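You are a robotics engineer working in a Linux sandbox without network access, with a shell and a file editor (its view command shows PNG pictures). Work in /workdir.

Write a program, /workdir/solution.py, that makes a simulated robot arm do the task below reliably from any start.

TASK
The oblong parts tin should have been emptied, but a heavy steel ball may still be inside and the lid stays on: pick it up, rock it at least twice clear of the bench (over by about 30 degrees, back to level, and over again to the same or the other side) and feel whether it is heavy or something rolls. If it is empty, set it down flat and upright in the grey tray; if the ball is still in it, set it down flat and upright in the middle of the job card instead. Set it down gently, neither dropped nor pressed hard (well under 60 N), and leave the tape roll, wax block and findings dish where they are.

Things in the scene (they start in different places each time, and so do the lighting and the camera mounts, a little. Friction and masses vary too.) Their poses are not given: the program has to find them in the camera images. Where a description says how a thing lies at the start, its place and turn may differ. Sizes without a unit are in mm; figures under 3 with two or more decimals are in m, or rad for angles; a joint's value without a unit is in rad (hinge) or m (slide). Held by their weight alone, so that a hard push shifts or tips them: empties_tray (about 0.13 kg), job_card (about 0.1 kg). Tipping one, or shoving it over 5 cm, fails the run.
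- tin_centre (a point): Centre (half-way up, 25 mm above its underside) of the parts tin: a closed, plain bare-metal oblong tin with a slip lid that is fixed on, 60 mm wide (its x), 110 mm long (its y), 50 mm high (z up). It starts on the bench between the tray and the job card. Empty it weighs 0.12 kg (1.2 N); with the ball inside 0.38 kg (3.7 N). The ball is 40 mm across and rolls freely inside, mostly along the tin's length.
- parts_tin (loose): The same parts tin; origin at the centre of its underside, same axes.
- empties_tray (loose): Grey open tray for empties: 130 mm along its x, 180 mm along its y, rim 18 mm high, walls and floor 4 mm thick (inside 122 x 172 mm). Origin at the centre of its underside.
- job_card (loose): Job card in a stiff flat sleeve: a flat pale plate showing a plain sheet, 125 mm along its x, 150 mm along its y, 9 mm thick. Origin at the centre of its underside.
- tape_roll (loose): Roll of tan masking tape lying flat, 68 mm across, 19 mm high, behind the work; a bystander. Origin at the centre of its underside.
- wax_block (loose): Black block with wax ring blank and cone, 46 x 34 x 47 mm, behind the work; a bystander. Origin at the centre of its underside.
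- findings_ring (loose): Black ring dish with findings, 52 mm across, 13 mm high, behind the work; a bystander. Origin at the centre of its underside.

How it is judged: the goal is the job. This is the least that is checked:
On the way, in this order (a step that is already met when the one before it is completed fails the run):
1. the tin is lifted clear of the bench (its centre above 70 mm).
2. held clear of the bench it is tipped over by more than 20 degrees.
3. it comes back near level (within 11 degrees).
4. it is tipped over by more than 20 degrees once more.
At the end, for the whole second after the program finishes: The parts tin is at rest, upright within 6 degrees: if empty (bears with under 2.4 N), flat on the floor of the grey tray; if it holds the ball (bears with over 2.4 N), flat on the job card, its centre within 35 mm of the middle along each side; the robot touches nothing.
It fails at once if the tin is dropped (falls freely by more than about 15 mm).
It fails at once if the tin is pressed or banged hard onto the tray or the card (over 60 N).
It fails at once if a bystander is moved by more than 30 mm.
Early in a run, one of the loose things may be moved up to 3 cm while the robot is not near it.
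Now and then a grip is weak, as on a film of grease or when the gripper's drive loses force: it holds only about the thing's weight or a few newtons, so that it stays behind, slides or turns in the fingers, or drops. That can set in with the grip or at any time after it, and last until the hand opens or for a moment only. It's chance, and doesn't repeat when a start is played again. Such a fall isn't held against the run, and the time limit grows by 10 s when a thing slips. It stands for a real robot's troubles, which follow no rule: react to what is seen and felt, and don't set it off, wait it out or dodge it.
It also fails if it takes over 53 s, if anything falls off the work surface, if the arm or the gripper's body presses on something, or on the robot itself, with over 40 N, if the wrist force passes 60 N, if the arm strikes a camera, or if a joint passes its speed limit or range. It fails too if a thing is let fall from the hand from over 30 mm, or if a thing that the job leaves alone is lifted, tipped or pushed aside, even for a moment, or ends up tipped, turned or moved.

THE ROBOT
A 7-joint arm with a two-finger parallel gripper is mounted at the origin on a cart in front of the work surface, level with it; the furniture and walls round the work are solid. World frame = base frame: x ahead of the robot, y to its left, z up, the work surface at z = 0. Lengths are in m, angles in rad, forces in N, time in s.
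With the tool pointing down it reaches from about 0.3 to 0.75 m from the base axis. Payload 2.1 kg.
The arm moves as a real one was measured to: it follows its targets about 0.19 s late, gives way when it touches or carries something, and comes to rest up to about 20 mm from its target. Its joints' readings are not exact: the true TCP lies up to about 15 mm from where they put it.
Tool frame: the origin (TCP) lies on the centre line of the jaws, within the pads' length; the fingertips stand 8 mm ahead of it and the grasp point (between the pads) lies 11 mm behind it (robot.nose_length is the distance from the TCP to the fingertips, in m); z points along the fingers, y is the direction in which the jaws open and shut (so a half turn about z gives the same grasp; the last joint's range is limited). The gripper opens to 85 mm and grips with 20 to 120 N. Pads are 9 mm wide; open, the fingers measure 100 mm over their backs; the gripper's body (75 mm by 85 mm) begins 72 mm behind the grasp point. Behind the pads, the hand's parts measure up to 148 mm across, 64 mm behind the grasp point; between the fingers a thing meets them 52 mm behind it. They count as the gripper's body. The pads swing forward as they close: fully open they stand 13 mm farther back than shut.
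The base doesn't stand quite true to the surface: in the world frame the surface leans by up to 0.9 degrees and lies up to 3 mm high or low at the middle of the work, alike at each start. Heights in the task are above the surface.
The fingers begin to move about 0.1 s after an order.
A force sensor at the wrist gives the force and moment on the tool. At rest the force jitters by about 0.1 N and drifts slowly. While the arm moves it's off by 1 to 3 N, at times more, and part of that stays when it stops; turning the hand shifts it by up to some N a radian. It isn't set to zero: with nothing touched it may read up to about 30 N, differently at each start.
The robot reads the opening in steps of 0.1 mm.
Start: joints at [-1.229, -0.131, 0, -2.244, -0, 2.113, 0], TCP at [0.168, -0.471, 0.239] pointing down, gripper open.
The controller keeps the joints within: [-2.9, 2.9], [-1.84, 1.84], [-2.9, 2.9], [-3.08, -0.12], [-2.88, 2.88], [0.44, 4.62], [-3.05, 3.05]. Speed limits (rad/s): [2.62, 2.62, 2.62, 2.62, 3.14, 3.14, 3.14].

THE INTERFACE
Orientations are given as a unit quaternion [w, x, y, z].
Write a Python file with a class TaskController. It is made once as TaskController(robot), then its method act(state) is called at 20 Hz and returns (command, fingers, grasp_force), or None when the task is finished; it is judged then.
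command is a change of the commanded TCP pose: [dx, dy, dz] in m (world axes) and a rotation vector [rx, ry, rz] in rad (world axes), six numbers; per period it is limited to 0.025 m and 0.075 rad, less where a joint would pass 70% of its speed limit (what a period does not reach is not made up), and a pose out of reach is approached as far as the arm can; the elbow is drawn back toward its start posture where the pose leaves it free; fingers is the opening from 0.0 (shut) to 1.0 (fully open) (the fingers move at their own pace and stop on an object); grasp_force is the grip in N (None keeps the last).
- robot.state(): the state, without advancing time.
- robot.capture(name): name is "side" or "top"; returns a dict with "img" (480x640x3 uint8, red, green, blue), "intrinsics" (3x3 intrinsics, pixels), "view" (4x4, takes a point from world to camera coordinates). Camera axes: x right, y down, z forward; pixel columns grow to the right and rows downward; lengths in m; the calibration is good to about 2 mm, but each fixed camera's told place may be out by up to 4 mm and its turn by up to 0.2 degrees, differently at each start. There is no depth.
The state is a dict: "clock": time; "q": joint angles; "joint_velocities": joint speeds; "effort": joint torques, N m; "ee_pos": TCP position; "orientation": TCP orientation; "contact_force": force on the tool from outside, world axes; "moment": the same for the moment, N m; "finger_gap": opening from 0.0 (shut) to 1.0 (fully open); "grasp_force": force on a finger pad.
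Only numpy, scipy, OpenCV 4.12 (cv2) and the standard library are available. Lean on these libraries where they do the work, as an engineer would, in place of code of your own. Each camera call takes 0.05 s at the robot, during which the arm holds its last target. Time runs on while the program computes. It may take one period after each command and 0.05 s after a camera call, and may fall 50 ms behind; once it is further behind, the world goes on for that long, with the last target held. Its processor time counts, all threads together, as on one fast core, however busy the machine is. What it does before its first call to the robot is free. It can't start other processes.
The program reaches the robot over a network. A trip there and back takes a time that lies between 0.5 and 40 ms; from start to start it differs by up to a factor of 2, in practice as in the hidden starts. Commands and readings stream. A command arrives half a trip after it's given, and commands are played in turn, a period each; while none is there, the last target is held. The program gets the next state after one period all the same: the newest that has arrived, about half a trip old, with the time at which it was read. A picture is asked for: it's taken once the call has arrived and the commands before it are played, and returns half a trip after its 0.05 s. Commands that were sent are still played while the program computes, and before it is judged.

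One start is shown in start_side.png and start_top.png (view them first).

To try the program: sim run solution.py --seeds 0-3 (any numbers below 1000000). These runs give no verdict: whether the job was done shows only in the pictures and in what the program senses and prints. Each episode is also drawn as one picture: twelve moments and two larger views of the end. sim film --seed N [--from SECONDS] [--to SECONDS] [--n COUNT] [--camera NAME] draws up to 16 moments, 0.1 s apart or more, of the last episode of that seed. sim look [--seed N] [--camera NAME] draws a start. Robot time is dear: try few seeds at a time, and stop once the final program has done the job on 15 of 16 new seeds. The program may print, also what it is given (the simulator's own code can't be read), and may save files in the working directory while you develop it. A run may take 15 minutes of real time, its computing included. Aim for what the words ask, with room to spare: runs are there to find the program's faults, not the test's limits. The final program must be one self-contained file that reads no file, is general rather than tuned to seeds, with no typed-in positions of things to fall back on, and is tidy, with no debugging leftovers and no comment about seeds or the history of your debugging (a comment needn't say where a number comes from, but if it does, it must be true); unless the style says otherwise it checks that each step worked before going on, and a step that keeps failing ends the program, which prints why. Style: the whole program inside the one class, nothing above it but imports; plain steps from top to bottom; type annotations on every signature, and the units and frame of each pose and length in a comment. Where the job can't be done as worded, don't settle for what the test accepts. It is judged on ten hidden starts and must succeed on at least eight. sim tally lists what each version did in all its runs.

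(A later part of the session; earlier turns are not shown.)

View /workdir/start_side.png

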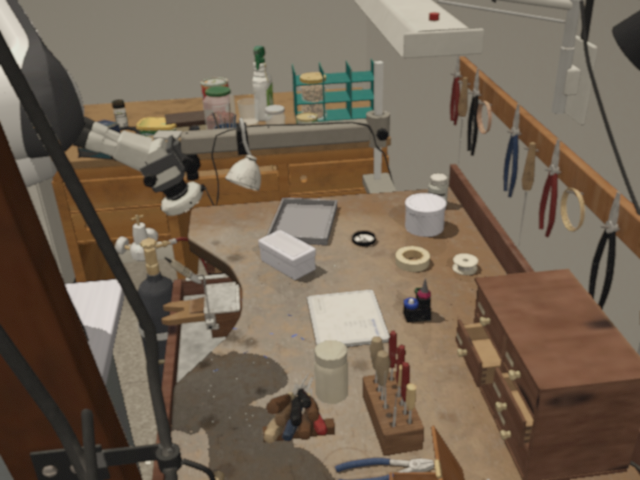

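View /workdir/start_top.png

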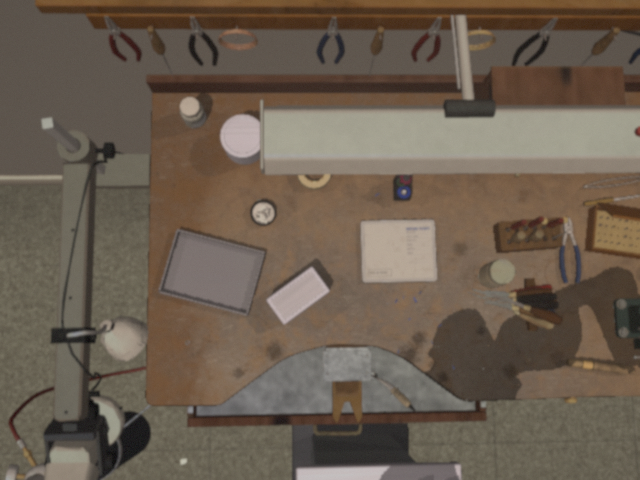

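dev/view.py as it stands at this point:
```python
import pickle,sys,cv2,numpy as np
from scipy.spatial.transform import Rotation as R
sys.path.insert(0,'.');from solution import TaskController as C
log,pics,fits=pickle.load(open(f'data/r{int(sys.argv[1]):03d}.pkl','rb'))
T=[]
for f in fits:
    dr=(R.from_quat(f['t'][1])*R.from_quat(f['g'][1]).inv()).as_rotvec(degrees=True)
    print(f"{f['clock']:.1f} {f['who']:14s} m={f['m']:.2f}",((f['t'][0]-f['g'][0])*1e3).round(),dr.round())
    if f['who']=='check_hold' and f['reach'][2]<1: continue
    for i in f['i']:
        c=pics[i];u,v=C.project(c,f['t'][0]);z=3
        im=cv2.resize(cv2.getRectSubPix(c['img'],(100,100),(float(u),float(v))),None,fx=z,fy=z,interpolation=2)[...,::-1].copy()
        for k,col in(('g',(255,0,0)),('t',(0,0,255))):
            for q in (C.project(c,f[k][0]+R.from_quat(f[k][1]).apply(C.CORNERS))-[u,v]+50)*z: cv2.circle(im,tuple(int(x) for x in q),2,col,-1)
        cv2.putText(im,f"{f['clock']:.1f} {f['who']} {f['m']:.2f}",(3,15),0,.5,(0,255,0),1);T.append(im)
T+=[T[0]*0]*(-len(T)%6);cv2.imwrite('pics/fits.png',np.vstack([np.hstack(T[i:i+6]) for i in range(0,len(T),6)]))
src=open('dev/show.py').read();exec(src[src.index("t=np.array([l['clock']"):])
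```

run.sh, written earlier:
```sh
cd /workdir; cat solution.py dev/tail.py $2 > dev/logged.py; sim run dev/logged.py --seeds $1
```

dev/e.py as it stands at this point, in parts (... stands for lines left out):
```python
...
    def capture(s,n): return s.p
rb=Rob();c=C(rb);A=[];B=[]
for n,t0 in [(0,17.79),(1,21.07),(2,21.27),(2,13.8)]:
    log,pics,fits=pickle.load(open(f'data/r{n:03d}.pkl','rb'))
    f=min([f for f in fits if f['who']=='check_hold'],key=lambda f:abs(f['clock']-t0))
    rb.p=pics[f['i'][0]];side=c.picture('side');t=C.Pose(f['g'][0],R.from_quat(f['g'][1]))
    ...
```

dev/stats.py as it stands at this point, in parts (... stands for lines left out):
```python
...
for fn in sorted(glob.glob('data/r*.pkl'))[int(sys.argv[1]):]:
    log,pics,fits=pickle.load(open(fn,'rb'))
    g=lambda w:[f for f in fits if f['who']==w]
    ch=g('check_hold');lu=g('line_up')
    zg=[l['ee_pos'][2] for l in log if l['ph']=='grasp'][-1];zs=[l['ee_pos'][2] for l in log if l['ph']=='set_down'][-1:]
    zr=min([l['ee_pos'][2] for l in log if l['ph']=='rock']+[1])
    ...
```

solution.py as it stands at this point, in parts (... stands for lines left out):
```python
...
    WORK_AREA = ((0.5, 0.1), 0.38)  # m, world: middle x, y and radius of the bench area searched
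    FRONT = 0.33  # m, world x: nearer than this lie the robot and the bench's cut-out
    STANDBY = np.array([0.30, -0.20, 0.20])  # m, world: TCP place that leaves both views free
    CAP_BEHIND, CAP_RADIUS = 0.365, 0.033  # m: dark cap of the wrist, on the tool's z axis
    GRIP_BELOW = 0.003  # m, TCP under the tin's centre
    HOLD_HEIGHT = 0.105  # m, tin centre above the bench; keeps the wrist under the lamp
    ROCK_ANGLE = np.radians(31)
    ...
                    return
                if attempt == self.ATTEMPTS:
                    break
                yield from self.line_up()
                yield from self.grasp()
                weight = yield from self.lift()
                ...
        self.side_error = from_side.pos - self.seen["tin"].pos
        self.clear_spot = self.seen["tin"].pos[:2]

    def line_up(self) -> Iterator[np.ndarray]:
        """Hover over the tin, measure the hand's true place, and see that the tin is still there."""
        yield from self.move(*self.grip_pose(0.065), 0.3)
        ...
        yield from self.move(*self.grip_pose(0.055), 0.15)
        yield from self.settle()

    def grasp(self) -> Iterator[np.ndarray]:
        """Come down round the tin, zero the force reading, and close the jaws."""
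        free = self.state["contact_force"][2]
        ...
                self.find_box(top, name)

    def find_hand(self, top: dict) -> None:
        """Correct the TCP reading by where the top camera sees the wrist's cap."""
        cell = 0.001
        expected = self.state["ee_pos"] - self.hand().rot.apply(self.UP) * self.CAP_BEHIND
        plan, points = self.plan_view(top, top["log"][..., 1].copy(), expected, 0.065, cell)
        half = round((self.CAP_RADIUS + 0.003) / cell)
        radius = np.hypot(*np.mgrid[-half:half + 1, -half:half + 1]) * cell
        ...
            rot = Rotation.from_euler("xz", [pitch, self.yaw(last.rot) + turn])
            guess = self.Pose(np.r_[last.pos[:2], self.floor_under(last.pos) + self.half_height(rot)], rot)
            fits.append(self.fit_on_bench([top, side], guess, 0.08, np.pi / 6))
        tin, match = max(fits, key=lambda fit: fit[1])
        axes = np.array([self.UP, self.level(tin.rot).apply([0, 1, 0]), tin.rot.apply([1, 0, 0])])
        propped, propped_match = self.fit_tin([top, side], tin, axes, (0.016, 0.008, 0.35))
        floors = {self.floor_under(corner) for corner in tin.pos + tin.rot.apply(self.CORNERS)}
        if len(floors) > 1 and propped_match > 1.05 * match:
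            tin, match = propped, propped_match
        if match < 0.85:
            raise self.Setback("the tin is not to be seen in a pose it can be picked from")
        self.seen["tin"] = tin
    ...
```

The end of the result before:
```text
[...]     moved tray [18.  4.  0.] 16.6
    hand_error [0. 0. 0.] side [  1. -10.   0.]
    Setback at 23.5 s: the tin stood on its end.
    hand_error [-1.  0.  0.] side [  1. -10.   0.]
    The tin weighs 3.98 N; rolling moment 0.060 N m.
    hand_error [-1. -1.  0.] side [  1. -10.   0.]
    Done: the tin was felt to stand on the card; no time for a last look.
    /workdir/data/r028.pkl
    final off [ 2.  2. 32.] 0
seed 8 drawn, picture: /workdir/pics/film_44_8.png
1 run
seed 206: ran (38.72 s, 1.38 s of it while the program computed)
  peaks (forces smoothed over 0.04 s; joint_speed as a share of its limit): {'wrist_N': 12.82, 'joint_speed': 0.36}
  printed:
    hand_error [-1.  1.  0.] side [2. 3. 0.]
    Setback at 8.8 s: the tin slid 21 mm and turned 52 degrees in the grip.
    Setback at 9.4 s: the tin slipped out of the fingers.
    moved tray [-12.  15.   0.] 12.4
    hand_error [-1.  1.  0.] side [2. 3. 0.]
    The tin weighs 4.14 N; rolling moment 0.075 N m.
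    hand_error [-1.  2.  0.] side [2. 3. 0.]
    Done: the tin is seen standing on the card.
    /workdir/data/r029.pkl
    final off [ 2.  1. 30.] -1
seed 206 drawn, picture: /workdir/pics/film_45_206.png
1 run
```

```bash
cd /workdir; python dev/view.py 28 >/dev/null; cp pics/plot.png pics/a.png; python dev/view.py 27 | tail -22
```

View /workdir/pics/fits.png

View /workdir/pics/a.png

```text
9.7 check_hold     m=1.06 [-0.  1.  2.] [2. 0. 0.]
14.2 check_hold     m=0.93 [0. 1. 2.] [ 2.  0. -0.]
14.2 check_hold     m=0.93 [0. 1. 2.] [-32.  -5.   0.]
17.9 check_hold     m=1.05 [-0.  3.  4.] [ 6.  1. -0.]
17.9 check_hold     m=1.05 [-0.  3.  4.] [40.  5. -0.]
22.4 find_tin_again m=1.42 [ 11. -34.   0.] [0. 0. 3.]
22.4 find_tin_again m=0.82 [  6. -66.   0.] [0. 0. 6.]
22.4 find_tin_again m=0.52 [-15.  54.   0.] [ 0.  0. 30.]
22.4 find_tin_again m=0.56 [-7. 53.  0.] [ -0.  -0. -27.]
22.4 find_tin_again m=1.43 [0. 1. 1.] [ 3. -0.  0.]
26.0 line_up        m=0.70 [-1. -2.  0.] [0. 0. 0.]
26.0 line_up        m=1.06 [-2. 30.  0.] [0. 0. 3.]
29.2 grasp          m=1.18 [1. 0. 0.] [0. 0. 0.]
30.8 check_hold     m=1.33 [1. 1. 1.] [2. 0. 0.]
30.8 check_hold     m=1.33 [1. 1. 1.] [36.  2.  0.]
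34.3 check_hold     m=1.03 [-7.  2.  1.] [ 3. -1.  0.]
34.3 check_hold     m=1.06 [-8.  2.  1.] [37. -7.  0.]
41.0 find_tin_again m=1.09 [-11. -27.   0.] [0. 0. 2.]
41.0 find_tin_again m=0.51 [-9. -8.  0.] [0. 0. 1.]
41.0 find_tin_again m=0.50 [  9. -63.   0.] [ 0.  0. 29.]
41.0 find_tin_again m=0.49 [20. 62.  0.] [ -0.  -0. -25.]
41.0 find_tin_again m=1.47 [-1. -3. 10.] [-5.  1.  0.]
```

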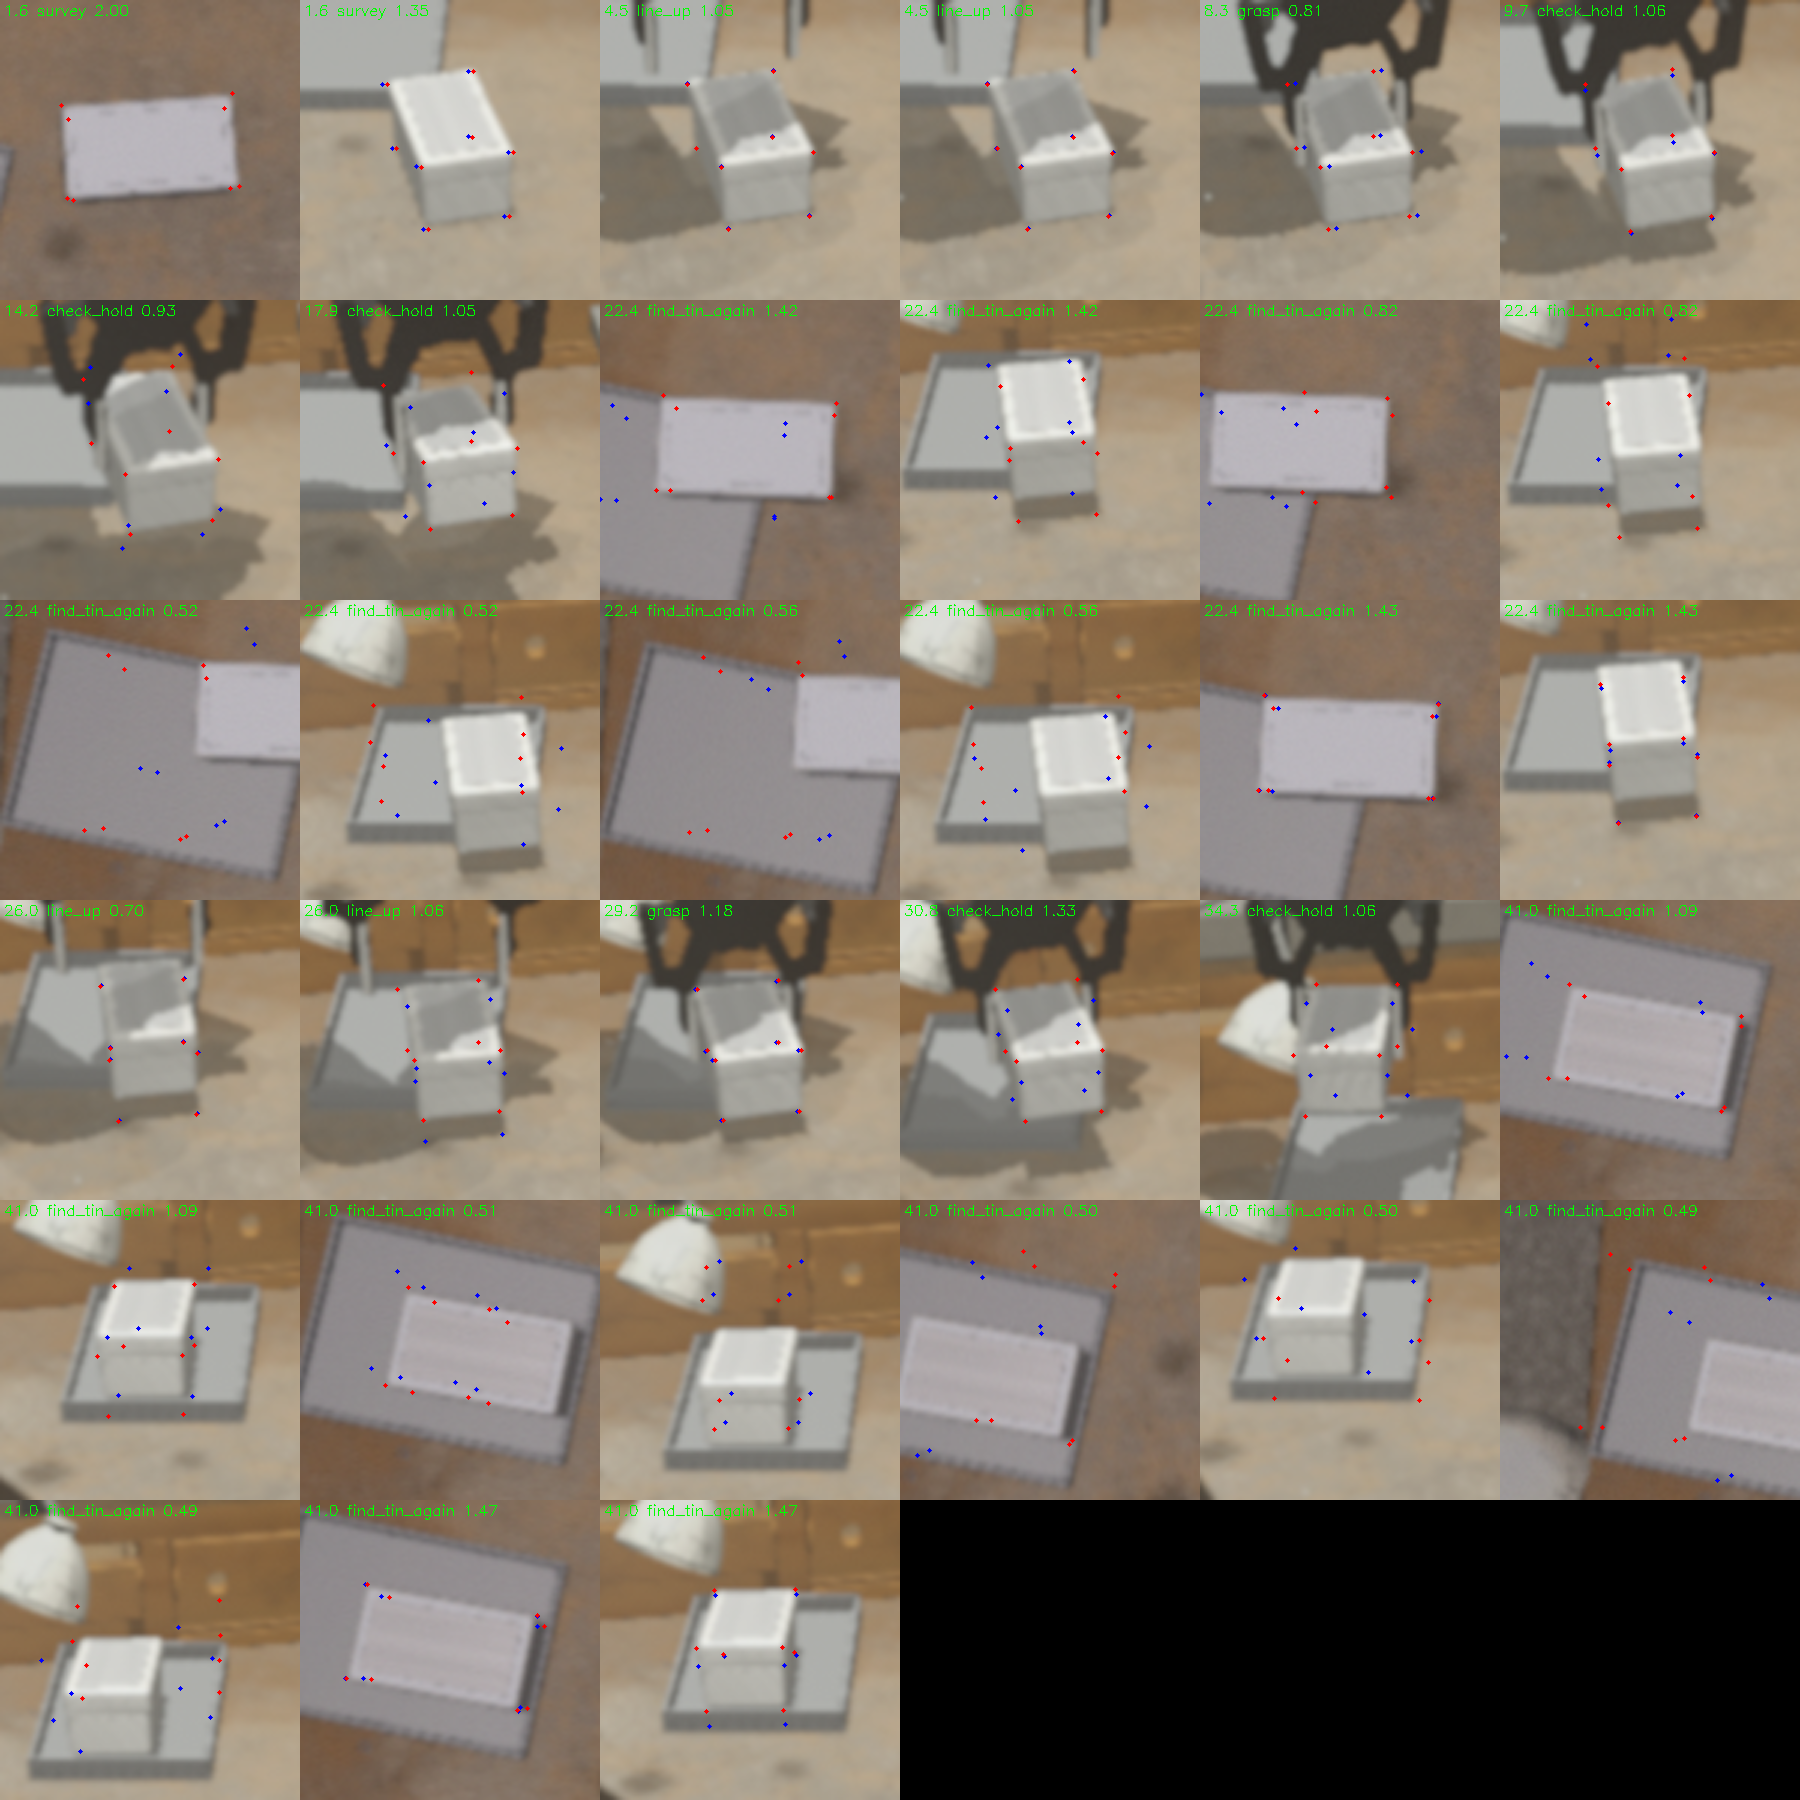

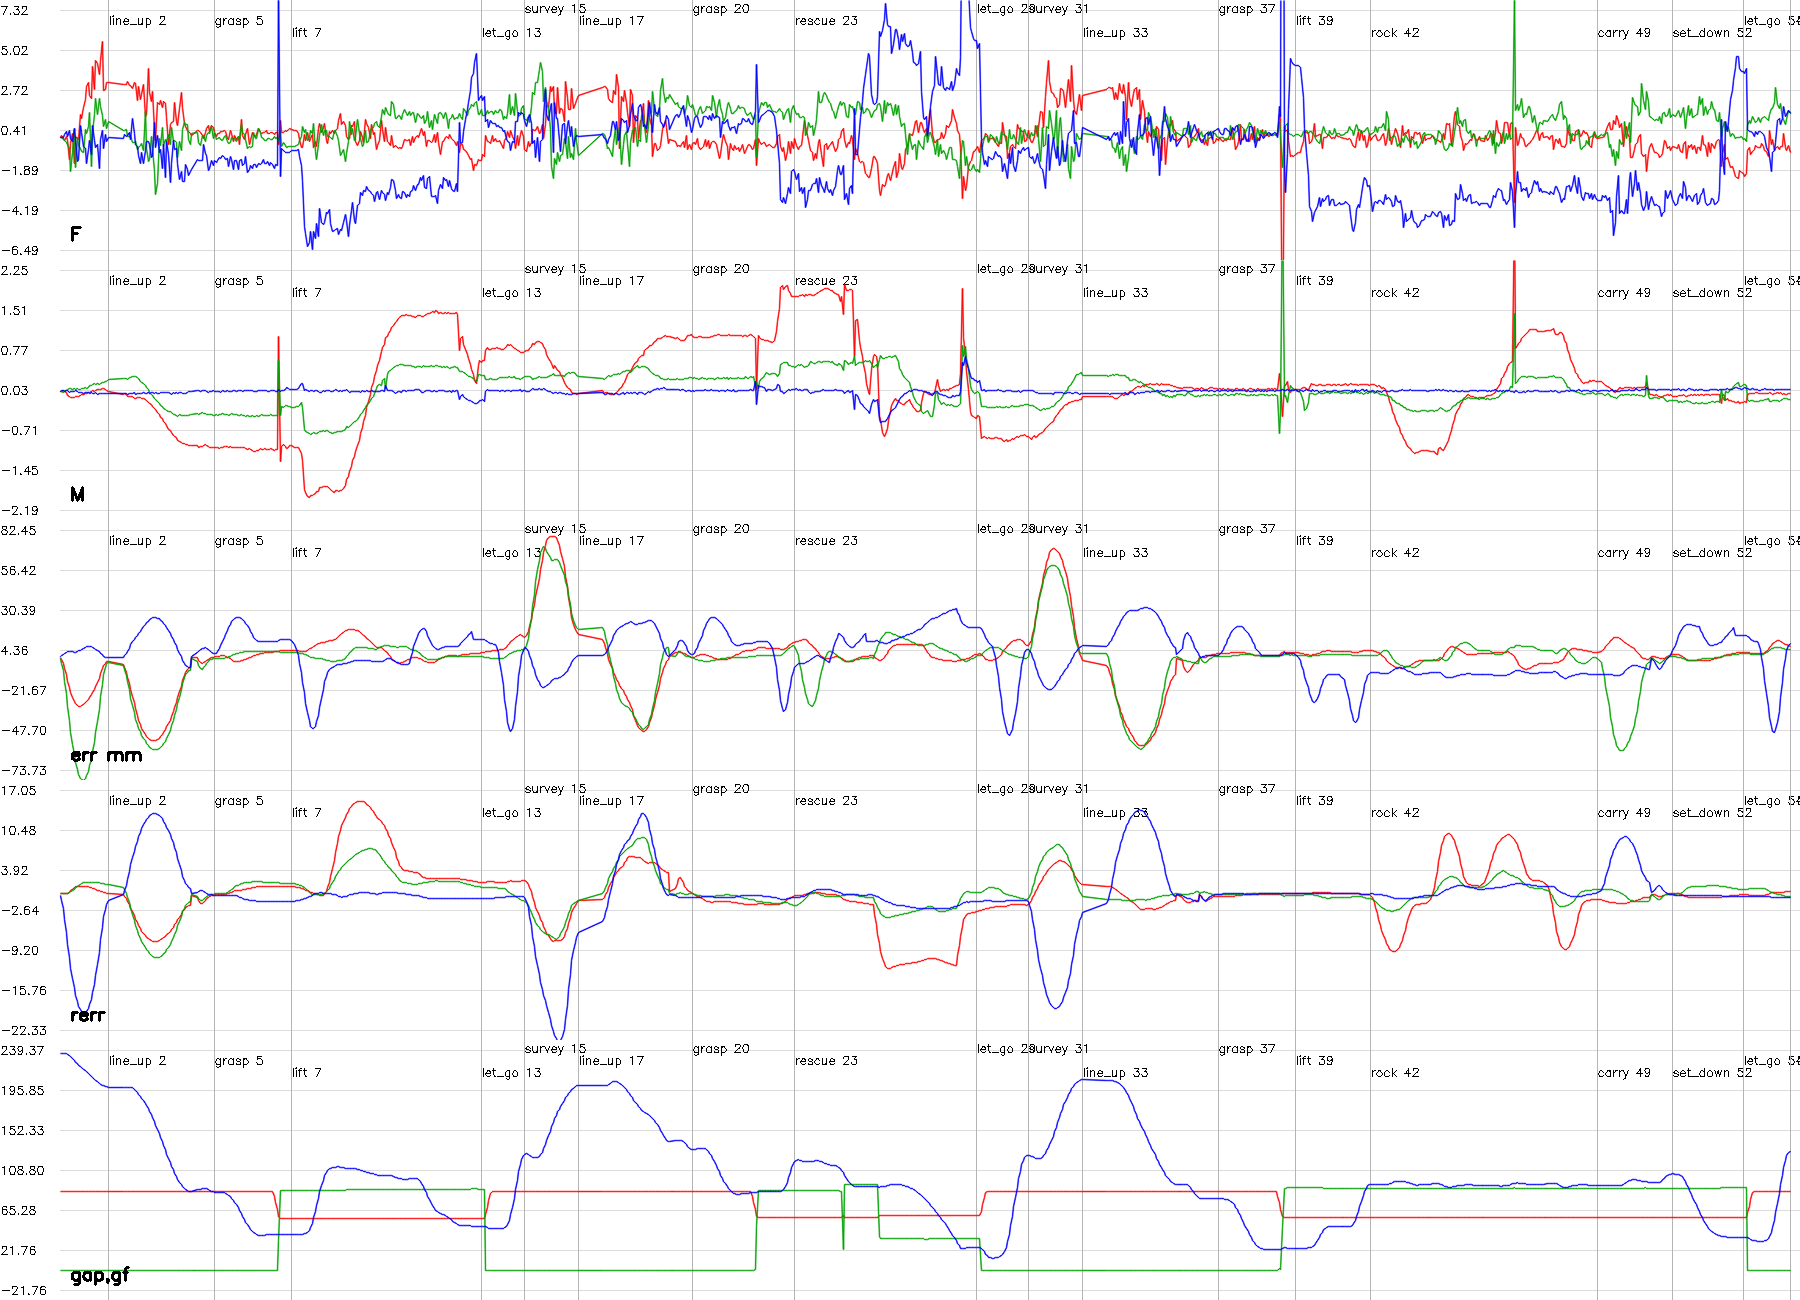

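```bash
cd /workdir; python - <<'E'
s=open('solution.py').read()
def rep(a,b):
    global s
    assert s.count(a)==1,a
    s=s.replace(a,b)
def body(start,end,new):
    global s
    i=s.index(start);j=s.index(end,i);s=s[:i]+new+s[j:]
body("        tin, match = max(fits","        if match < 0.85",'''        tin, _ = max(fits, key=lambda fit: fit[1])
        axes = np.array([self.UP, self.level(tin.rot).apply([0, 1, 0]), tin.rot.apply([1, 0, 0])])
        raised, match = self.fit_tin([top, side], tin, axes, (0.024, 0.008, 0.0))
        floors = {self.floor_under(corner) for corner in raised.pos + raised.rot.apply(self.CORNERS)}
        if len(floors) == 1:
            tin = self.Pose(np.r_[raised.pos[:2], floors.pop() + self.half_height(tin.rot)], tin.rot)
        else:  # it lies across a rim or an edge
            propped, propped_match = self.fit_tin([top, side], tin, axes, (0.024, 0.008, 0.35))
            tin, match = (propped, propped_match) if propped_match > 1.03 * match else (raised, match)
''')
body("    def line_up(","    def grasp(",'''    def line_up(self, untouched: bool) -> Iterator[np.ndarray]:
        """Hover over the tin, measure the hand's true place, and follow the tin if it was moved."""
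        yield from self.move(*self.grip_pose(0.065), 0.3)
        yield from self.wait(0.3)
        self.find_hand(self.picture("top"))
        if untouched:  # one view is enough while the tin is known to stand on the bench
            side = self.picture("side")
            _, stayed = self.fit_on_bench([side], self.seen["tin"], 0.003, 0.0)
            tin, moved = self.fit_on_bench([side], self.seen["tin"], 0.04, 0.3)
            if moved > 1.2 * stayed:
                self.seen["tin"], self.clear_spot = tin, tin.pos[:2]
        yield from self.move(*self.grip_pose(0.055), 0.15)
        yield from self.settle()

''')
rep("self.line_up()","self.line_up(untouched=attempt == 0)")
rep("""    CAP_BEHIND, CAP_RADIUS = 0.365, 0.033  # m: dark cap of the wrist, on the tool's z axis
""","""    # m: the wrist's dark cap lies behind the TCP along tool z, and a little outward from the base.
    CAP_BEHIND, CAP_OUTWARD, CAP_RADIUS = 0.365, 0.004, 0.033
""")
rep("""        expected = self.state["ee_pos"] - self.hand().rot.apply(self.UP) * self.CAP_BEHIND
""","""        tcp = self.state["ee_pos"]
        outward = np.r_[tcp[:2], 0.0] / np.linalg.norm(tcp[:2])
        expected = tcp - self.hand().rot.apply(self.UP) * self.CAP_BEHIND + outward * self.CAP_OUTWARD
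""")
rep('''        """Correct the TCP reading by where the top camera sees the wrist's cap."""
        cell = 0.001
''','''        """Correct the TCP reading by where the top camera sees the wrist's cap; aim from there."""
        cell = 0.001  # m
''')
open('solution.py','w').write(s)
E
sed -i "s/lu=g('line_up')/lu=g('line_up')/; s/\[-5:-1\]/[-2:]/" dev/stats.py
cat > dev/again.py <<'E'
import pickle,sys,glob,numpy as np
from scipy.spatial.transform import Rotation as R
sys.path.insert(0,'.');from solution import TaskController as C
class Rob:
    def capture(s,n): return s.p
rb=Rob()
for n in [15,17,18,*range(19,30)]:
    log,pics,fits=pickle.load(open(f'data/r{n:03d}.pkl','rb'));c=C(rb);done=set()
    rb.p=pics[0];t=c.picture('top');c.find_box(t,'tray');c.find_box(t,'card')
    for f in fits:
        if f['who']=='find_tin_again' and f['clock'] not in done:
            done.add(f['clock']);rb.p=pics[f['i'][0]];t=c.picture('top');rb.p=pics[f['i'][1]];s=c.picture('side')
            c.find_box(t,'tray');c.find_box(t,'card');c.seen['tin']=C.Pose(f['g'][0],R.from_quat(f['g'][1]));c.find_tin_again(t,s)
            p=c.seen['tin'];print(n,round(f['clock']),(p.pos*1e3).round(),round(np.degrees(c.pitch(p.rot))),c.stands_on('tray'),c.stands_on('card'))
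E
python dev/again.py; sed "s/%s/'carry',0.7,0.35,0.76/" dev/t2.py > dev/t3.py; bash dev/run.sh 201 dev/t3.py; cat solution.py
```

```text
15 18 [570. 148.  25.] 0 False False
15 44 [514. 354.  34.] 0 False True
17 20 [498. 129.  25.] 0 False False
17 44 [545. 328.  34.] 0 False True
18 17 [524.  96.  55.] 90 False False
18 30 [535.  39.  36.] -11 False False
18 44 [537.  43.  35.] -11 False False
19 25 [455. 274.  29.] 0 True False
20 26 [566. -48.  29.] 0 True False
21 25 [556. -64.  29.] 0 True False
22 27 [466. 346.  29.] 0 True False
23 26 [536. 256.  29.] 0 True False
24 27 [548. -89.  29.] 0 True False
25 25 [491. 276.  29.] 0 True False
26 26 [ 557. -102.   34.] 0 False True
27 22 [491. 263.  28.] 0 False False
27 41 [453. 319.  29.] 0 True False
28 17 [523.  96.  55.] 90 False False
28 33 [528. 107.  25.] 0 False False
29 12 [517.  72.  25.] 0 False False
29 37 [ 557. -103.   34.] 0 False True
seed 201: ran (44.53 s, 1.44 s of it while the program computed)
  peaks (forces smoothed over 0.04 s; joint_speed as a share of its limit): {'wrist_N': 12.24, 'joint_speed': 0.58}
  printed:
    hand_error [-4.  2.  0.] side [ 3. -1.  0.]
    moved tray [-20.   7.   0.] 12.0
    The tin weighs 1.17 N; rolling moment -0.017 N m.
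    Setback at 18.6 s: the tin slipped out of the fingers.
    hand_error [-4.  1.  0.] side [ 3. -1.  0.]
    hand_error [-3. -1.  0.] side [ 3. -1.  0.]
    Setback at 33.9 s: the tin slid 14 mm and turned 52 degrees in the grip.
    Done: the tin is seen standing on the tray.
    /workdir/data/r030.pkl
    final off [ 3. -1. 20.] -1
seed 201 drawn, picture: /workdir/pics/film_46_201.png
1 run
import itertools
from typing import Any, Generator, Iterator, NamedTuple, Optional

import cv2
import numpy as np
from scipy.spatial.transform import Rotation


class TaskController:
    """Pick up the parts tin, rock it, and put it in the tray (empty) or on the card (ball).

    Units are m, rad, N and s. Poses are in the world frame unless a comment says otherwise.
    The tin's pitch is its turn about its own x axis, along which the jaws close.
    The steps are generators: each yields one command per control period.
    """

    class Pose(NamedTuple):
        pos: np.ndarray  # m, world; the centre of a box, or the TCP
        rot: Rotation  # own axes to world axes

    class Setback(Exception):
        """A step did not work; the tin is let go and the job is taken up again."""

    PERIOD = 0.05  # s
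    ATTEMPTS = 4
    LAST_LOOK = 47.0  # s: a look begun later would run past the time limit
    UP = np.array([0.0, 0.0, 1.0])  # world

    # Boxes: size in m along their own x, y, z.
    SIZE = {"tin": np.array([0.060, 0.110, 0.050]),
            "tray": np.array([0.130, 0.180, 0.018]),
            "card": np.array([0.125, 0.150, 0.009])}
    FLOOR = {"tray": 0.004, "card": 0.009}  # m above the bench, where the tin stands
    LEEWAY = {"tray": 0.031, "card": 0.025}  # m, tin centre from the middle, along each side
    # Weights on log red, green, blue that make each box stand out from the brown bench.
    TINT = {"tin": (0, 0, 1), "tray": (-1, 0, 1), "card": (0, 0, 1)}
    CONTRAST = {"tin": 0.14, "tray": 0.045, "card": 0.10}  # least outline contrast to believe
    # The tin's outline, m in its own frame; its base shows 3 mm inside the lid.
    SIGNS = np.array(list(itertools.product((-1.0, 1.0), repeat=3)))
    CORNERS = SIGNS * (SIZE["tin"] / 2 - (SIGNS[:, 2:] < 0) * [0.003, 0.003, 0.0])
    EDGES = np.argwhere(np.triu(SIGNS @ SIGNS.T == 1))

    WORK_AREA = ((0.5, 0.1), 0.38)  # m, world: middle x, y and radius of the bench area searched
    FRONT = 0.33  # m, world x: nearer than this lie the robot and the bench's cut-out
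    STANDBY = np.array([0.30, -0.20, 0.20])  # m, world: TCP place that leaves both views free
    # m: the wrist's dark cap lies behind the TCP along tool z, and a little outward from the base.
    CAP_BEHIND, CAP_OUTWARD, CAP_RADIUS = 0.365, 0.004, 0.033
    GRIP_BELOW = 0.003  # m, TCP under the tin's centre
    HOLD_HEIGHT = 0.105  # m, tin centre above the bench; keeps the wrist under the lamp
    ROCK_ANGLE = np.radians(31)
    MAX_LEAN = np.radians(50)  # hand from the vertical
    STROKE = 0.085  # m, jaws fully open
    FIRM, LIGHT = 80.0, 20.0  # N, grip

    def __init__(self, robot: Any) -> None:
        self.robot = robot
        self.state: dict = {}
        self.fingers, self.grip = 1.0, self.FIRM
        self.aim: Optional[TaskController.Pose] = None  # where the TCP is meant to be
        self.hand_error = np.zeros(3)  # m, world: TCP as seen from above less TCP as read
        self.side_error = np.zeros(3)  # m, world: a point seen from the side less from above
        self.seen: dict[str, TaskController.Pose] = {}  # last known poses of the boxes
        self.held: Optional[TaskController.Pose] = None  # the tin in the tool frame
        self.tare = 0.0  # N, world z: wrist force with the hand empty
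        self.unloaded = 0  # periods in a row without force on the pads
        self.last_tip = 0  # sign of the tin's last pitch: a ball lies at the end that was low
        self.goal: Optional[str] = None  # "tray" or "card", once the tin has been rocked
        self.clear_spot = np.zeros(2)  # m, world x, y: where a slipping tin can be put down
        self.trouble = ""
        self.steps = self.job()

    def act(self, state: dict) -> Optional[tuple[np.ndarray, float, float]]:
        self.state = state
        command = next(self.steps, None)
        return None if command is None else (command, self.fingers, self.grip)

    # ------------------------------------------------------------------ the job

    def job(self) -> Iterator[np.ndarray]:
        self.aim = self.hand()
        for attempt in range(self.ATTEMPTS + 1):
            try:
                yield from self.survey()
                if self.goal and self.stands_on(self.goal):
                    print(f"Done: the tin is seen standing on the {self.goal}.")
                    return
                if attempt == self.ATTEMPTS:
                    break
                yield from self.line_up(untouched=attempt == 0)
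                yield from self.grasp()
                weight = yield from self.lift()
                if self.goal is None:
                    roll = yield from self.rock()
                    self.goal = self.decide(weight, roll)
                yield from self.carry()
                yield from self.set_down()
                yield from self.let_go()
                if self.state["clock"] > self.LAST_LOOK:
                    print(f"Done: the tin was felt to stand on the {self.goal}; no time for a last look.")
                    return
                self.trouble = f"the tin did not stay in place on the {self.goal}"
            except self.Setback as setback:
                self.report(setback)
                yield from self.rescue()
                yield from self.let_go()
        print(f"Stopped after {self.ATTEMPTS} attempts: {self.trouble}.")

    def report(self, setback: Exception) -> None:
        self.trouble = str(setback)
        print(f"Setback at {self.state['clock']:.1f} s: {setback}.")

    def survey(self) -> Iterator[np.ndarray]:
        """Move out of the cameras' way and find the tray, the card and the tin."""
        yield from self.move(self.STANDBY, Rotation.from_euler("x", np.pi), 0.4)
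        yield from self.wait(0.2)
        top, side = self.picture("top"), self.picture("side")
        for name in ("tray", "card"):
            if not self.find_box(top, name) and name not in self.seen:
                raise self.Setback(f"the {name} is not to be seen")
        if "tin" in self.seen:
            self.find_tin_again(top, side)
            return
        if not self.find_box(top, "tin"):
            raise self.Setback("the tin is not to be seen")
        self.seen["tin"], _ = self.fit_on_bench([top], self.seen["tin"], 0.012, 0.1)
        from_side, _ = self.fit_on_bench([side], self.seen["tin"], 0.024, 0.0)
        self.side_error = from_side.pos - self.seen["tin"].pos
        self.clear_spot = self.seen["tin"].pos[:2]

    def line_up(self, untouched: bool) -> Iterator[np.ndarray]:
        """Hover over the tin, measure the hand's true place, and follow the tin if it was moved."""
        yield from self.move(*self.grip_pose(0.065), 0.3)
        yield from self.wait(0.3)
        self.find_hand(self.picture("top"))
        if untouched:  # one view is enough while the tin is known to stand on the bench
            side = self.picture("side")
            _, stayed = self.fit_on_bench([side], self.seen["tin"], 0.003, 0.0)
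            tin, moved = self.fit_on_bench([side], self.seen["tin"], 0.04, 0.3)
            if moved > 1.2 * stayed:
                self.seen["tin"], self.clear_spot = tin, tin.pos[:2]
        yield from self.move(*self.grip_pose(0.055), 0.15)
        yield from self.settle()

    def grasp(self) -> Iterator[np.ndarray]:
        """Come down round the tin, zero the force reading, and close the jaws."""
        free = self.state["contact_force"][2]
        for command in self.plumb(self.grip_pose(0.0).pos[2], 0.07):
            if self.state["contact_force"][2] - free > 7.0:
                raise self.Setback("a finger met something on the way down")
            yield command
        self.tare = (yield from self.feel())[2]
        self.fingers, self.grip = 0.0, self.FIRM
        yield from self.wait(0.7)
        if not 0.050 < self.gap() < 0.065:
            raise self.Setback(f"the jaws closed to {self.gap() * 1000:.0f} mm, not on the tin")
        tin = self.seen["tin"]  # the jaws may have pushed it along its x axis
        tin, _ = self.fit_tin([self.picture("side")], tin, tin.rot.as_matrix().T, (0.012, 0.0, 0.0))
        self.take_hold(tin)
        if abs(self.pitch(tin.rot)) > np.pi / 4:
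            yield from self.plumb(self.aim.pos[2] + 0.05, 0.15)
            raise self.Setback("the tin stood on its end")

    def lift(self) -> Generator[np.ndarray, None, float]:
        """Raise the tin a little, see that it came along, raise it clear; return its weight in N."""
        tin = self.tin()
        yield from self.move_tin(tin.pos + 0.035 * self.UP, self.level(tin.rot), 0.08)
        yield from self.wait(0.4)
        weight = self.tare - (yield from self.feel())[2]
        self.check_hold()
        yield from self.move_tin(np.r_[tin.pos[:2], self.HOLD_HEIGHT], self.level(tin.rot), 0.12)
        yield from self.wait(0.3)
        if self.tin().pos[2] < 0.075:
            raise self.Setback("the tin did not get clear of the bench")
        return weight

    def rock(self) -> Generator[np.ndarray, None, float]:
        """Tip the tin to both sides; return the moment, N m, of what has rolled to an end."""
        tin = self.tin()
        pos, level = np.r_[tin.pos[:2], self.HOLD_HEIGHT], self.level(tin.rot)
        terms, moments = [], []
        # The level stops keep a slight slope, so that a ball stays at the end it rolled to.
        for side, angle in itertools.product((1, -1), (self.ROCK_ANGLE, np.radians(4))):
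            self.last_tip = side
            yield from self.move_tin(pos, level * Rotation.from_euler("x", side * angle), 0.1, 0.7)
            yield from self.wait(0.3)
            moments.append((yield from self.feel())[3:] @ level.apply([1, 0, 0]))
            pitch = self.pitch(self.tin().rot)
            terms.append([1.0, np.sin(pitch), side * np.cos(pitch)])  # offset, hand's weight, ball
            if abs(pitch - side * angle) > np.radians(6):
                raise self.Setback("the hand did not reach the rocking angle")
            if angle == self.ROCK_ANGLE:
                self.review_uncovered()
            else:
                self.check_hold()
        return float(np.linalg.lstsq(terms, moments, rcond=None)[0][2])

    def decide(self, weight: float, roll: float) -> str:
        """Weigh up both cues (N, N m); each reads 0 for an empty tin and 1 with the ball."""
        ball = ((weight - 1.2) / 2.5 + roll / 0.075) / 2
        print(f"The tin weighs {weight:.2f} N; rolling moment {roll:.3f} N m.")
        if abs(ball - 0.5) < 0.1:
            raise self.Setback("weight and rolling moment leave it open whether the ball is inside")
        return "card" if ball > 0.5 else "tray"

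    def carry(self) -> Iterator[np.ndarray]:
        """Bring the tin over the middle of its goal, long side along long side."""
        tin, goal = self.tin(), self.seen[self.goal]
        turn = self.half_turn(self.yaw(goal.rot) - self.yaw(tin.rot))
        pos = np.r_[goal.pos[:2], self.HOLD_HEIGHT]
        rot = Rotation.from_euler("z", self.yaw(tin.rot) + turn)
        yield from self.move_tin(pos, rot, 0.25, 0.8)
        self.clear_spot = pos[:2]
        yield from self.wait(0.3)
        self.find_hand(self.picture("top"))
        yield from self.move_tin(pos, rot, 0.15)
        yield from self.settle()
        self.check_hold()

    def set_down(self) -> Iterator[np.ndarray]:
        """Lower the tin until it bears, and check that it does so at the height of its goal."""
        yield from self.touch_down(self.FLOOR[self.goal])
        if self.tin().pos[2] - self.SIZE["tin"][2] / 2 > self.FLOOR[self.goal] + 0.010:
            self.check_hold()
            raise self.Setback("the tin came to rest too high")

    def let_go(self) -> Iterator[np.ndarray]:
        """Open the jaws and draw the fingers up clear of the tin."""
        if self.held is not None:
            self.seen["tin"], self.held = self.tin(), None
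        self.fingers = 1.0
        yield from self.wait(0.5)
        if self.aim.pos[2] < self.HOLD_HEIGHT + 0.015:
            yield from self.plumb(self.HOLD_HEIGHT + 0.015, 0.2)

    def rescue(self) -> Iterator[np.ndarray]:
        """If the tin is still in the jaws, put it down flat: on the clear spot if it hangs free."""
        if self.held is None:
            return
        try:
            tin = self.tin()
            if tin.pos[2] - self.half_height(tin.rot) > 0.025:
                shift = np.r_[self.clear_spot - self.laid_flat(tin).pos[:2], 0.0]
                yield from self.move_tin(tin.pos + shift, tin.rot, 0.15)
                yield from self.wait(0.3)
            yield from self.touch_down(self.floor_under(self.tin().pos))
            yield from self.lay_flat()
        except self.Setback as setback:
            self.report(setback)

    # ------------------------------------------------------------------ handling the tin

    def grip_pose(self, above: float) -> Pose:
        """TCP pose a height (m) above the grip; of the two grips, the easier for the last joint."""
        tin = self.seen["tin"]
        azimuth = np.arctan2(tin.pos[1], tin.pos[0])
        yaw = azimuth + self.half_turn(self.yaw(tin.rot) + np.pi / 2 - azimuth)
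        lean = np.clip(self.pitch(tin.rot), -self.MAX_LEAN, self.MAX_LEAN)
        rot = Rotation.from_rotvec(tin.rot.apply([lean, 0, 0])) * Rotation.from_euler("xz", [np.pi, yaw])
        height = max(tin.pos[2] - self.GRIP_BELOW, tin.pos[2] + self.half_height(tin.rot) - 0.035)
        return self.Pose(np.r_[tin.pos[:2], height + above], rot)
< truncated lines 297-363 >
...elf.seen[name]
            if np.all(np.abs(box.rot.inv().apply(pos - box.pos)[:2]) < self.SIZE[name][:2] / 2):
                return floor
        return 0.0

    def stands_on(self, name: str) -> bool:
        tin, box = self.seen["tin"], self.seen[name]
        ends = tin.pos + tin.rot.apply(self.CORNERS) if name == "tray" else tin.pos
        room = self.SIZE[name][:2] / 2 - 0.002 if name == "tray" else self.LEEWAY[name]
        inside = np.all(np.abs(box.rot.inv().apply(ends - box.pos)[..., :2]) < room)
        return bool(inside and abs(self.pitch(tin.rot)) < np.radians(6))

    # ------------------------------------------------------------------ motion and touch

    def hand(self) -> Pose:
        return self.Pose(self.state["ee_pos"] + self.hand_error,
                         Rotation.from_quat(self.state["orientation"], scalar_first=True))

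    def gap(self) -> float:
        """Opening of the jaws in m."""
        return self.state["finger_gap"] * self.STROKE

    def step(self, shift: np.ndarray, turn: np.ndarray = np.zeros(3),
             steer: bool = False) -> Iterator[np.ndarray]:
        """One period: shift (m) and turn (rotation vector) the aim, watching the grip.

        With steer, the arm's sideways drift from the aim is worked off as well.
        """
        self.aim = self.Pose(self.aim.pos + shift, Rotation.from_rotvec(turn) * self.aim.rot)
        drift = (self.hand().pos - self.aim.pos) * [1, 1, 0]
        yield np.r_[shift - 0.1 * steer * drift, turn]
        self.unloaded = self.unloaded + 1 if self.state["grasp_force"] < 0.1 else 0
        if self.held is not None and (self.gap() < 0.045 or self.unloaded > 5):
            self.seen["tin"], self.held = self.tin(), None
            raise self.Setback("the tin slipped out of the fingers")

    def wait(self, seconds: float) -> Iterator[np.ndarray]:
        for _ in range(round(seconds / self.PERIOD)):
            yield from self.step(np.zeros(3))

    def move(self, pos: np.ndarray, rot: Rotation, speed: float,
             spin: float = 1.4, steer: bool = False) -> Iterator[np.ndarray]:
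        """Ease the TCP along a straight line, at no more than speed (m/s) and spin (rad/s)."""
        shift, turn = pos - self.aim.pos, (rot * self.aim.rot.inv()).as_rotvec()
        seconds = max(1.5 * np.linalg.norm(shift) / speed, 1.5 * np.linalg.norm(turn) / spin, 0.2)
        time = np.linspace(0, 1, int(seconds / self.PERIOD) + 2)
        for share in np.diff(time * time * (3 - 2 * time)):
            yield from self.step(shift * share, turn * share, steer)

    def plumb(self, height: float, speed: float) -> Iterator[np.ndarray]:
        """Move the TCP straight up or down to a height (m), at no more than speed (m/s)."""
        yield from self.move(np.r_[self.aim.pos[:2], height], self.aim.rot, speed, steer=True)
        yield from self.wait(0.25)

    def settle(self) -> Iterator[np.ndarray]:
        """Take out the error with which the arm comes to rest."""
        goal = self.aim
        for _ in range(4):
            yield from self.wait(0.35)
            hand = self.hand()
            miss = np.linalg.norm(goal.pos - hand.pos)
            if miss < 0.003 and (goal.rot * hand.rot.inv()).magnitude() < 0.025:
                return
            self.aim = hand
            yield from self.move(*goal, 0.15)
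        if miss > 0.008:
            raise self.Setback("the arm does not reach its target")

    def feel(self) -> Generator[np.ndarray, None, np.ndarray]:
        """Mean wrist force (N) and moment (N m) at rest, world axes."""
        readings = []
        for _ in range(6):
            yield from self.wait(self.PERIOD)
            readings.append(np.r_[self.state["contact_force"], self.state["moment"]])
        return np.mean(readings, axis=0)

    # ------------------------------------------------------------------ vision

    def picture(self, camera: str) -> dict:
        """Take a picture and add its log colours and a map of its edge directions."""
        shot = dict(self.robot.capture(camera))
        if camera == "side":
            shot["view"] = shot["view"].copy()
            shot["view"][:3, 3] += shot["view"][:3, :3] @ self.side_error
        shot["log"] = cv2.GaussianBlur(cv2.log(shot["img"].astype(np.float32) + 20), (0, 0), 0.7)
        du = cv2.Sobel(shot["log"], -1, 1, 0, scale=1 / 8)
        dv = cv2.Sobel(shot["log"], -1, 0, 1, scale=1 / 8)
        uu, uv, vv = (cv2.transform(d, np.ones((1, 3))) for d in (du * du, du * dv, dv * dv))
        energy = cv2.GaussianBlur(uu + vv, (0, 0), 2) + 0.012 ** 2
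        red = shot["img"][..., 0]
        gripper = cv2.dilate(np.uint8(red < np.percentile(red[::4, ::4], 1) + 22), np.ones((5, 5)))
        energy[gripper > 0] = np.inf  # the black gripper's own outline is left out
        shot["edges"] = cv2.merge([(uu - vv) / energy, 2 * uv / energy])
        return shot

    @staticmethod
    def project(shot: dict, points: np.ndarray) -> np.ndarray:
        """World points (m) to pixels."""
        rays = (points @ shot["view"][:3, :3].T + shot["view"][:3, 3]) @ shot["intrinsics"].T
        return (rays[..., :2] / rays[..., 2:]).astype(np.float32)

    def plan_view(self, shot: dict, image: np.ndarray, centre: np.ndarray, reach: float,
                  cell: float) -> tuple[np.ndarray, np.ndarray]:
        """Resample an image on a level square round a world point; rows run along x (m)."""
        ticks = np.arange(-round(reach / cell), round(reach / cell) + 1) * cell
        points = centre + np.stack(np.meshgrid(ticks, ticks, [0.0], indexing="ij"), -1)[:, :, 0]
        return cv2.remap(image, self.project(shot, points), None, cv2.INTER_LINEAR), points

    def find_box(self, top: dict, name: str) -> bool:
        """Search from above for a box's outline, scored by the contrast across its four sides."""
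        size, cell = self.SIZE[name], 0.003  # m
        yaws = np.radians(np.arange(-90, 90, 3))
        if name in self.seen:  # near its last pose
            around, radius = self.seen[name].pos, 0.045
            yaws = self.yaw(self.seen[name].rot) + np.radians(np.arange(-20, 21, 2))
        elif name == "tin":  # between the tray and the card
            tray, card = self.seen["tray"].pos, self.seen["card"].pos
            around, radius = (tray + card) / 2, np.linalg.norm(tray - card) / 2
        else:
            around, radius = self.WORK_AREA
        centre = np.r_[around[:2], size[2]]
        plan, points = self.plan_view(top, top["log"] @ np.float32(self.TINT[name]), centre,
                                      radius + 0.12, cell)
        allowed = (np.linalg.norm(points - centre, axis=-1) < radius) & (points[..., 0] > self.FRONT)
        found, middle = [], (len(plan) - 1) / 2
        for yaw in yaws:
            warp = cv2.getRotationMatrix2D((middle, middle), -float(np.degrees(yaw)), 1)
            turned = cv2.warpAffine(plan, warp, plan.shape, borderMode=cv2.BORDER_REPLICATE)
            score = cv2.warpAffine(np.float32(allowed), warp, plan.shape)
            for axis in (0, 1):
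                length = int(0.45 * size[1 - axis] / cell) * 2 + 1
                slope = cv2.blur(cv2.Sobel(turned, -1, axis, 1 - axis, scale=1 / 8),
                                 (1, length) if axis else (length, 1))
                for side in (1, -1):
                    edge = cv2.GaussianBlur(cv2.dilate(np.maximum(side * slope, 0.002), None), (3, 3), 0)
                    score *= np.roll(edge, side * round(size[axis] / 2 / cell), axis)
            _, best, _, pixel = cv2.minMaxLoc(score)
            column, row = cv2.invertAffineTransform(warp) @ [*pixel, 1] - middle
            found.append((best ** 0.25, centre[0] + row * cell, centre[1] + column * cell, yaw))
        contrast, x, y, yaw = max(found)
        if contrast > self.CONTRAST[name]:
            self.seen[name] = self.Pose(np.array([x, y, size[2] / 2]), Rotation.from_euler("z", yaw))
        return contrast > self.CONTRAST[name]

    def review_uncovered(self) -> None:
        """Find the tray or the card afresh while the hand leans away from it."""
        top, hand = self.picture("top"), self.hand()
        for name in ("tray", "card"):
            if (self.seen[name].pos - hand.pos)[:2] @ hand.rot.apply(self.UP)[:2] > 0:
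                self.find_box(top, name)

    def find_hand(self, top: dict) -> None:
        """Correct the TCP reading by where the top camera sees the wrist's cap; aim from there."""
        cell = 0.001  # m
        tcp = self.state["ee_pos"]
        outward = np.r_[tcp[:2], 0.0] / np.linalg.norm(tcp[:2])
        expected = tcp - self.hand().rot.apply(self.UP) * self.CAP_BEHIND + outward * self.CAP_OUTWARD
        plan, points = self.plan_view(top, top["log"][..., 1].copy(), expected, 0.065, cell)
        half = round((self.CAP_RADIUS + 0.003) / cell)
        radius = np.hypot(*np.mgrid[-half:half + 1, -half:half + 1]) * cell
        match = cv2.matchTemplate(plan, np.float32(radius > self.CAP_RADIUS), cv2.TM_CCOEFF_NORMED,
                                  mask=np.float32(radius < half * cell))
        _, best, _, (column, row) = cv2.minMaxLoc(match)
        if best > 0.5:
            self.hand_error = points[row + half, column + half] - expected
        self.aim = self.hand()

    def outline_match(self, shot: dict, centres: np.ndarray, rots: np.ndarray) -> np.ndarray:
        """How well a picture's edges run along the tin's visible ones, for many poses at once."""
        pixels = self.project(shot, centres[:, None] + self.CORNERS @ rots.transpose(0, 2, 1))
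        eye = np.einsum("nij,ni->nj", rots, np.linalg.inv(shot["view"])[:3, 3] - centres)
        distance = np.linalg.norm(eye, axis=1)
        facing = (eye[:, None] * self.SIGNS[self.EDGES].mean(1) - self.SIZE["tin"] / 2).max(-1)
        visible = np.clip(5 * facing / distance[:, None], 0, 1)  # faces seen edge-on fade out
        start = pixels[:, self.EDGES[:, 0]]
        run = pixels[:, self.EDGES[:, 1]] - start
        samples = sum(cv2.remap(shot["edges"], start + run * np.float32(share), None, cv2.INTER_LINEAR)
                      for share in np.linspace(0.08, 0.92, 8)) / 8
        du, dv = run[..., 0], run[..., 1]
        length = np.hypot(du, dv) + 1e-6
        along = (samples[..., 0] * (dv * dv - du * du) - samples[..., 1] * 2 * du * dv) / length
        usual = 0.45 * shot["intrinsics"][0, 0] / distance  # pixels of edge in a usual view
        return (along * visible).sum(1) / np.sqrt((length * visible).sum(1) * usual)

    def fit_tin(self, shots: list[dict], guess: Pose, axes: np.ndarray,
                reach: tuple[float, float, float]) -> tuple[Pose, float]:
        """Best tin pose and its match on ever finer grids round a guess.

        It is shifted (m) along the first two world axes and turned (rad) about the third,
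        each by up to its reach.
        """
        best, limit, spacing = np.zeros(3), np.array(reach), np.array([0.004, 0.004, 0.08])
        counts = np.round(limit / spacing)
        for _ in range(4):
            ticks = np.meshgrid(*(np.arange(-n, n + 1) for n in counts))
            grid = np.clip(best + np.stack(ticks, -1).reshape(-1, 3) * spacing, -limit, limit)
            centres = guess.pos + grid[:, :2] @ axes[:2]
            rots = Rotation.from_rotvec(grid[:, 2:] * axes[2]).as_matrix() @ guess.rot.as_matrix()
            match = np.mean([self.outline_match(shot, centres, rots) for shot in shots], axis=0)
            i = match.argmax()
            best, spacing, counts = grid[i], spacing / 2, np.minimum(counts, 2)
        return self.Pose(centres[i], Rotation.from_matrix(rots[i])), float(match[i])

    def fit_on_bench(self, shots: list[dict], guess: Pose, shift: float, turn: float) -> tuple[Pose, float]:
        """Fit the resting tin within a level shift (m) and a yaw (rad) of a guess."""
        return self.fit_tin(shots, guess, np.eye(3), (shift, shift, turn))

    def find_tin_again(self, top: dict, side: dict) -> None:
        """Find the tin near where it left the hand: flat, propped on a rim, or on its end."""
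        last = self.seen["tin"]
        end = np.copysign(np.pi / 2, self.pitch(last.rot) + 0.3 * self.last_tip)
        fits = []
        for pitch, turn in ((0.0, 0.0), (end, 0.0), (0.0, np.pi / 3), (0.0, -np.pi / 3)):
            rot = Rotation.from_euler("xz", [pitch, self.yaw(last.rot) + turn])
            guess = self.Pose(np.r_[last.pos[:2], self.floor_under(last.pos) + self.half_height(rot)], rot)
            fits.append(self.fit_on_bench([top, side], guess, 0.08, np.pi / 6))
        tin, _ = max(fits, key=lambda fit: fit[1])
        axes = np.array([self.UP, self.level(tin.rot).apply([0, 1, 0]), tin.rot.apply([1, 0, 0])])
        raised, match = self.fit_tin([top, side], tin, axes, (0.024, 0.008, 0.0))
        floors = {self.floor_under(corner) for corner in raised.pos + raised.rot.apply(self.CORNERS)}
        if len(floors) == 1:
            tin = self.Pose(np.r_[raised.pos[:2], floors.pop() + self.half_height(tin.rot)], tin.rot)
        else:  # it lies across a rim or an edge
            propped, propped_match = self.fit_tin([top, side], tin, axes, (0.024, 0.008, 0.35))
            tin, match = (propped, propped_match) if propped_match > 1.03 * match else (raised, match)
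        if match < 0.85:
            raise self.Setback("the tin is not to be seen in a pose it can be picked from")
        self.seen["tin"] = tin

    # ------------------------------------------------------------------ geometry of a box

    @staticmethod
    def yaw(rot: Rotation) -> float:
        """Heading of the box's x axis."""
        x_axis = rot.apply([1, 0, 0])
        return float(np.arctan2(x_axis[1], x_axis[0]))

    @staticmethod
    def pitch(rot: Rotation) -> float:
        """Turn about the box's x axis from upright; positive with its +y end high."""
        return float(np.arctan2(*rot.as_matrix()[2, 1:]))

    @staticmethod
    def half_turn(angle: float) -> float:
        """The same line direction within a quarter turn of zero."""
        return (angle + np.pi / 2) % np.pi - np.pi / 2

    def level(self, rot: Rotation) -> Rotation:
        return Rotation.from_euler("z", self.yaw(rot))

    def half_height(self, rot: Rotation) -> float:
        """Distance (m) from the tin's centre down to its lowest point."""
        return float(np.abs(rot.as_matrix()[2]) @ self.SIZE["tin"] / 2)

    def low_edge(self, tin: Pose) -> np.ndarray:
        """Middle (m, world) of the edge of its underside on which a tipped tin stands."""
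        return tin.pos - tin.rot.apply(self.SIZE["tin"] / 2 * [0, np.sign(self.pitch(tin.rot)), 1])

    def laid_flat(self, tin: Pose) -> Pose:
        """Pose of a tipped tin once it is hinged down about its low edge."""
        flat = self.level(tin.rot)
        centre = flat.apply(self.SIZE["tin"] / 2 * [0, np.sign(self.pitch(tin.rot)), 1])
        return self.Pose(self.low_edge(tin) + centre, flat)
```

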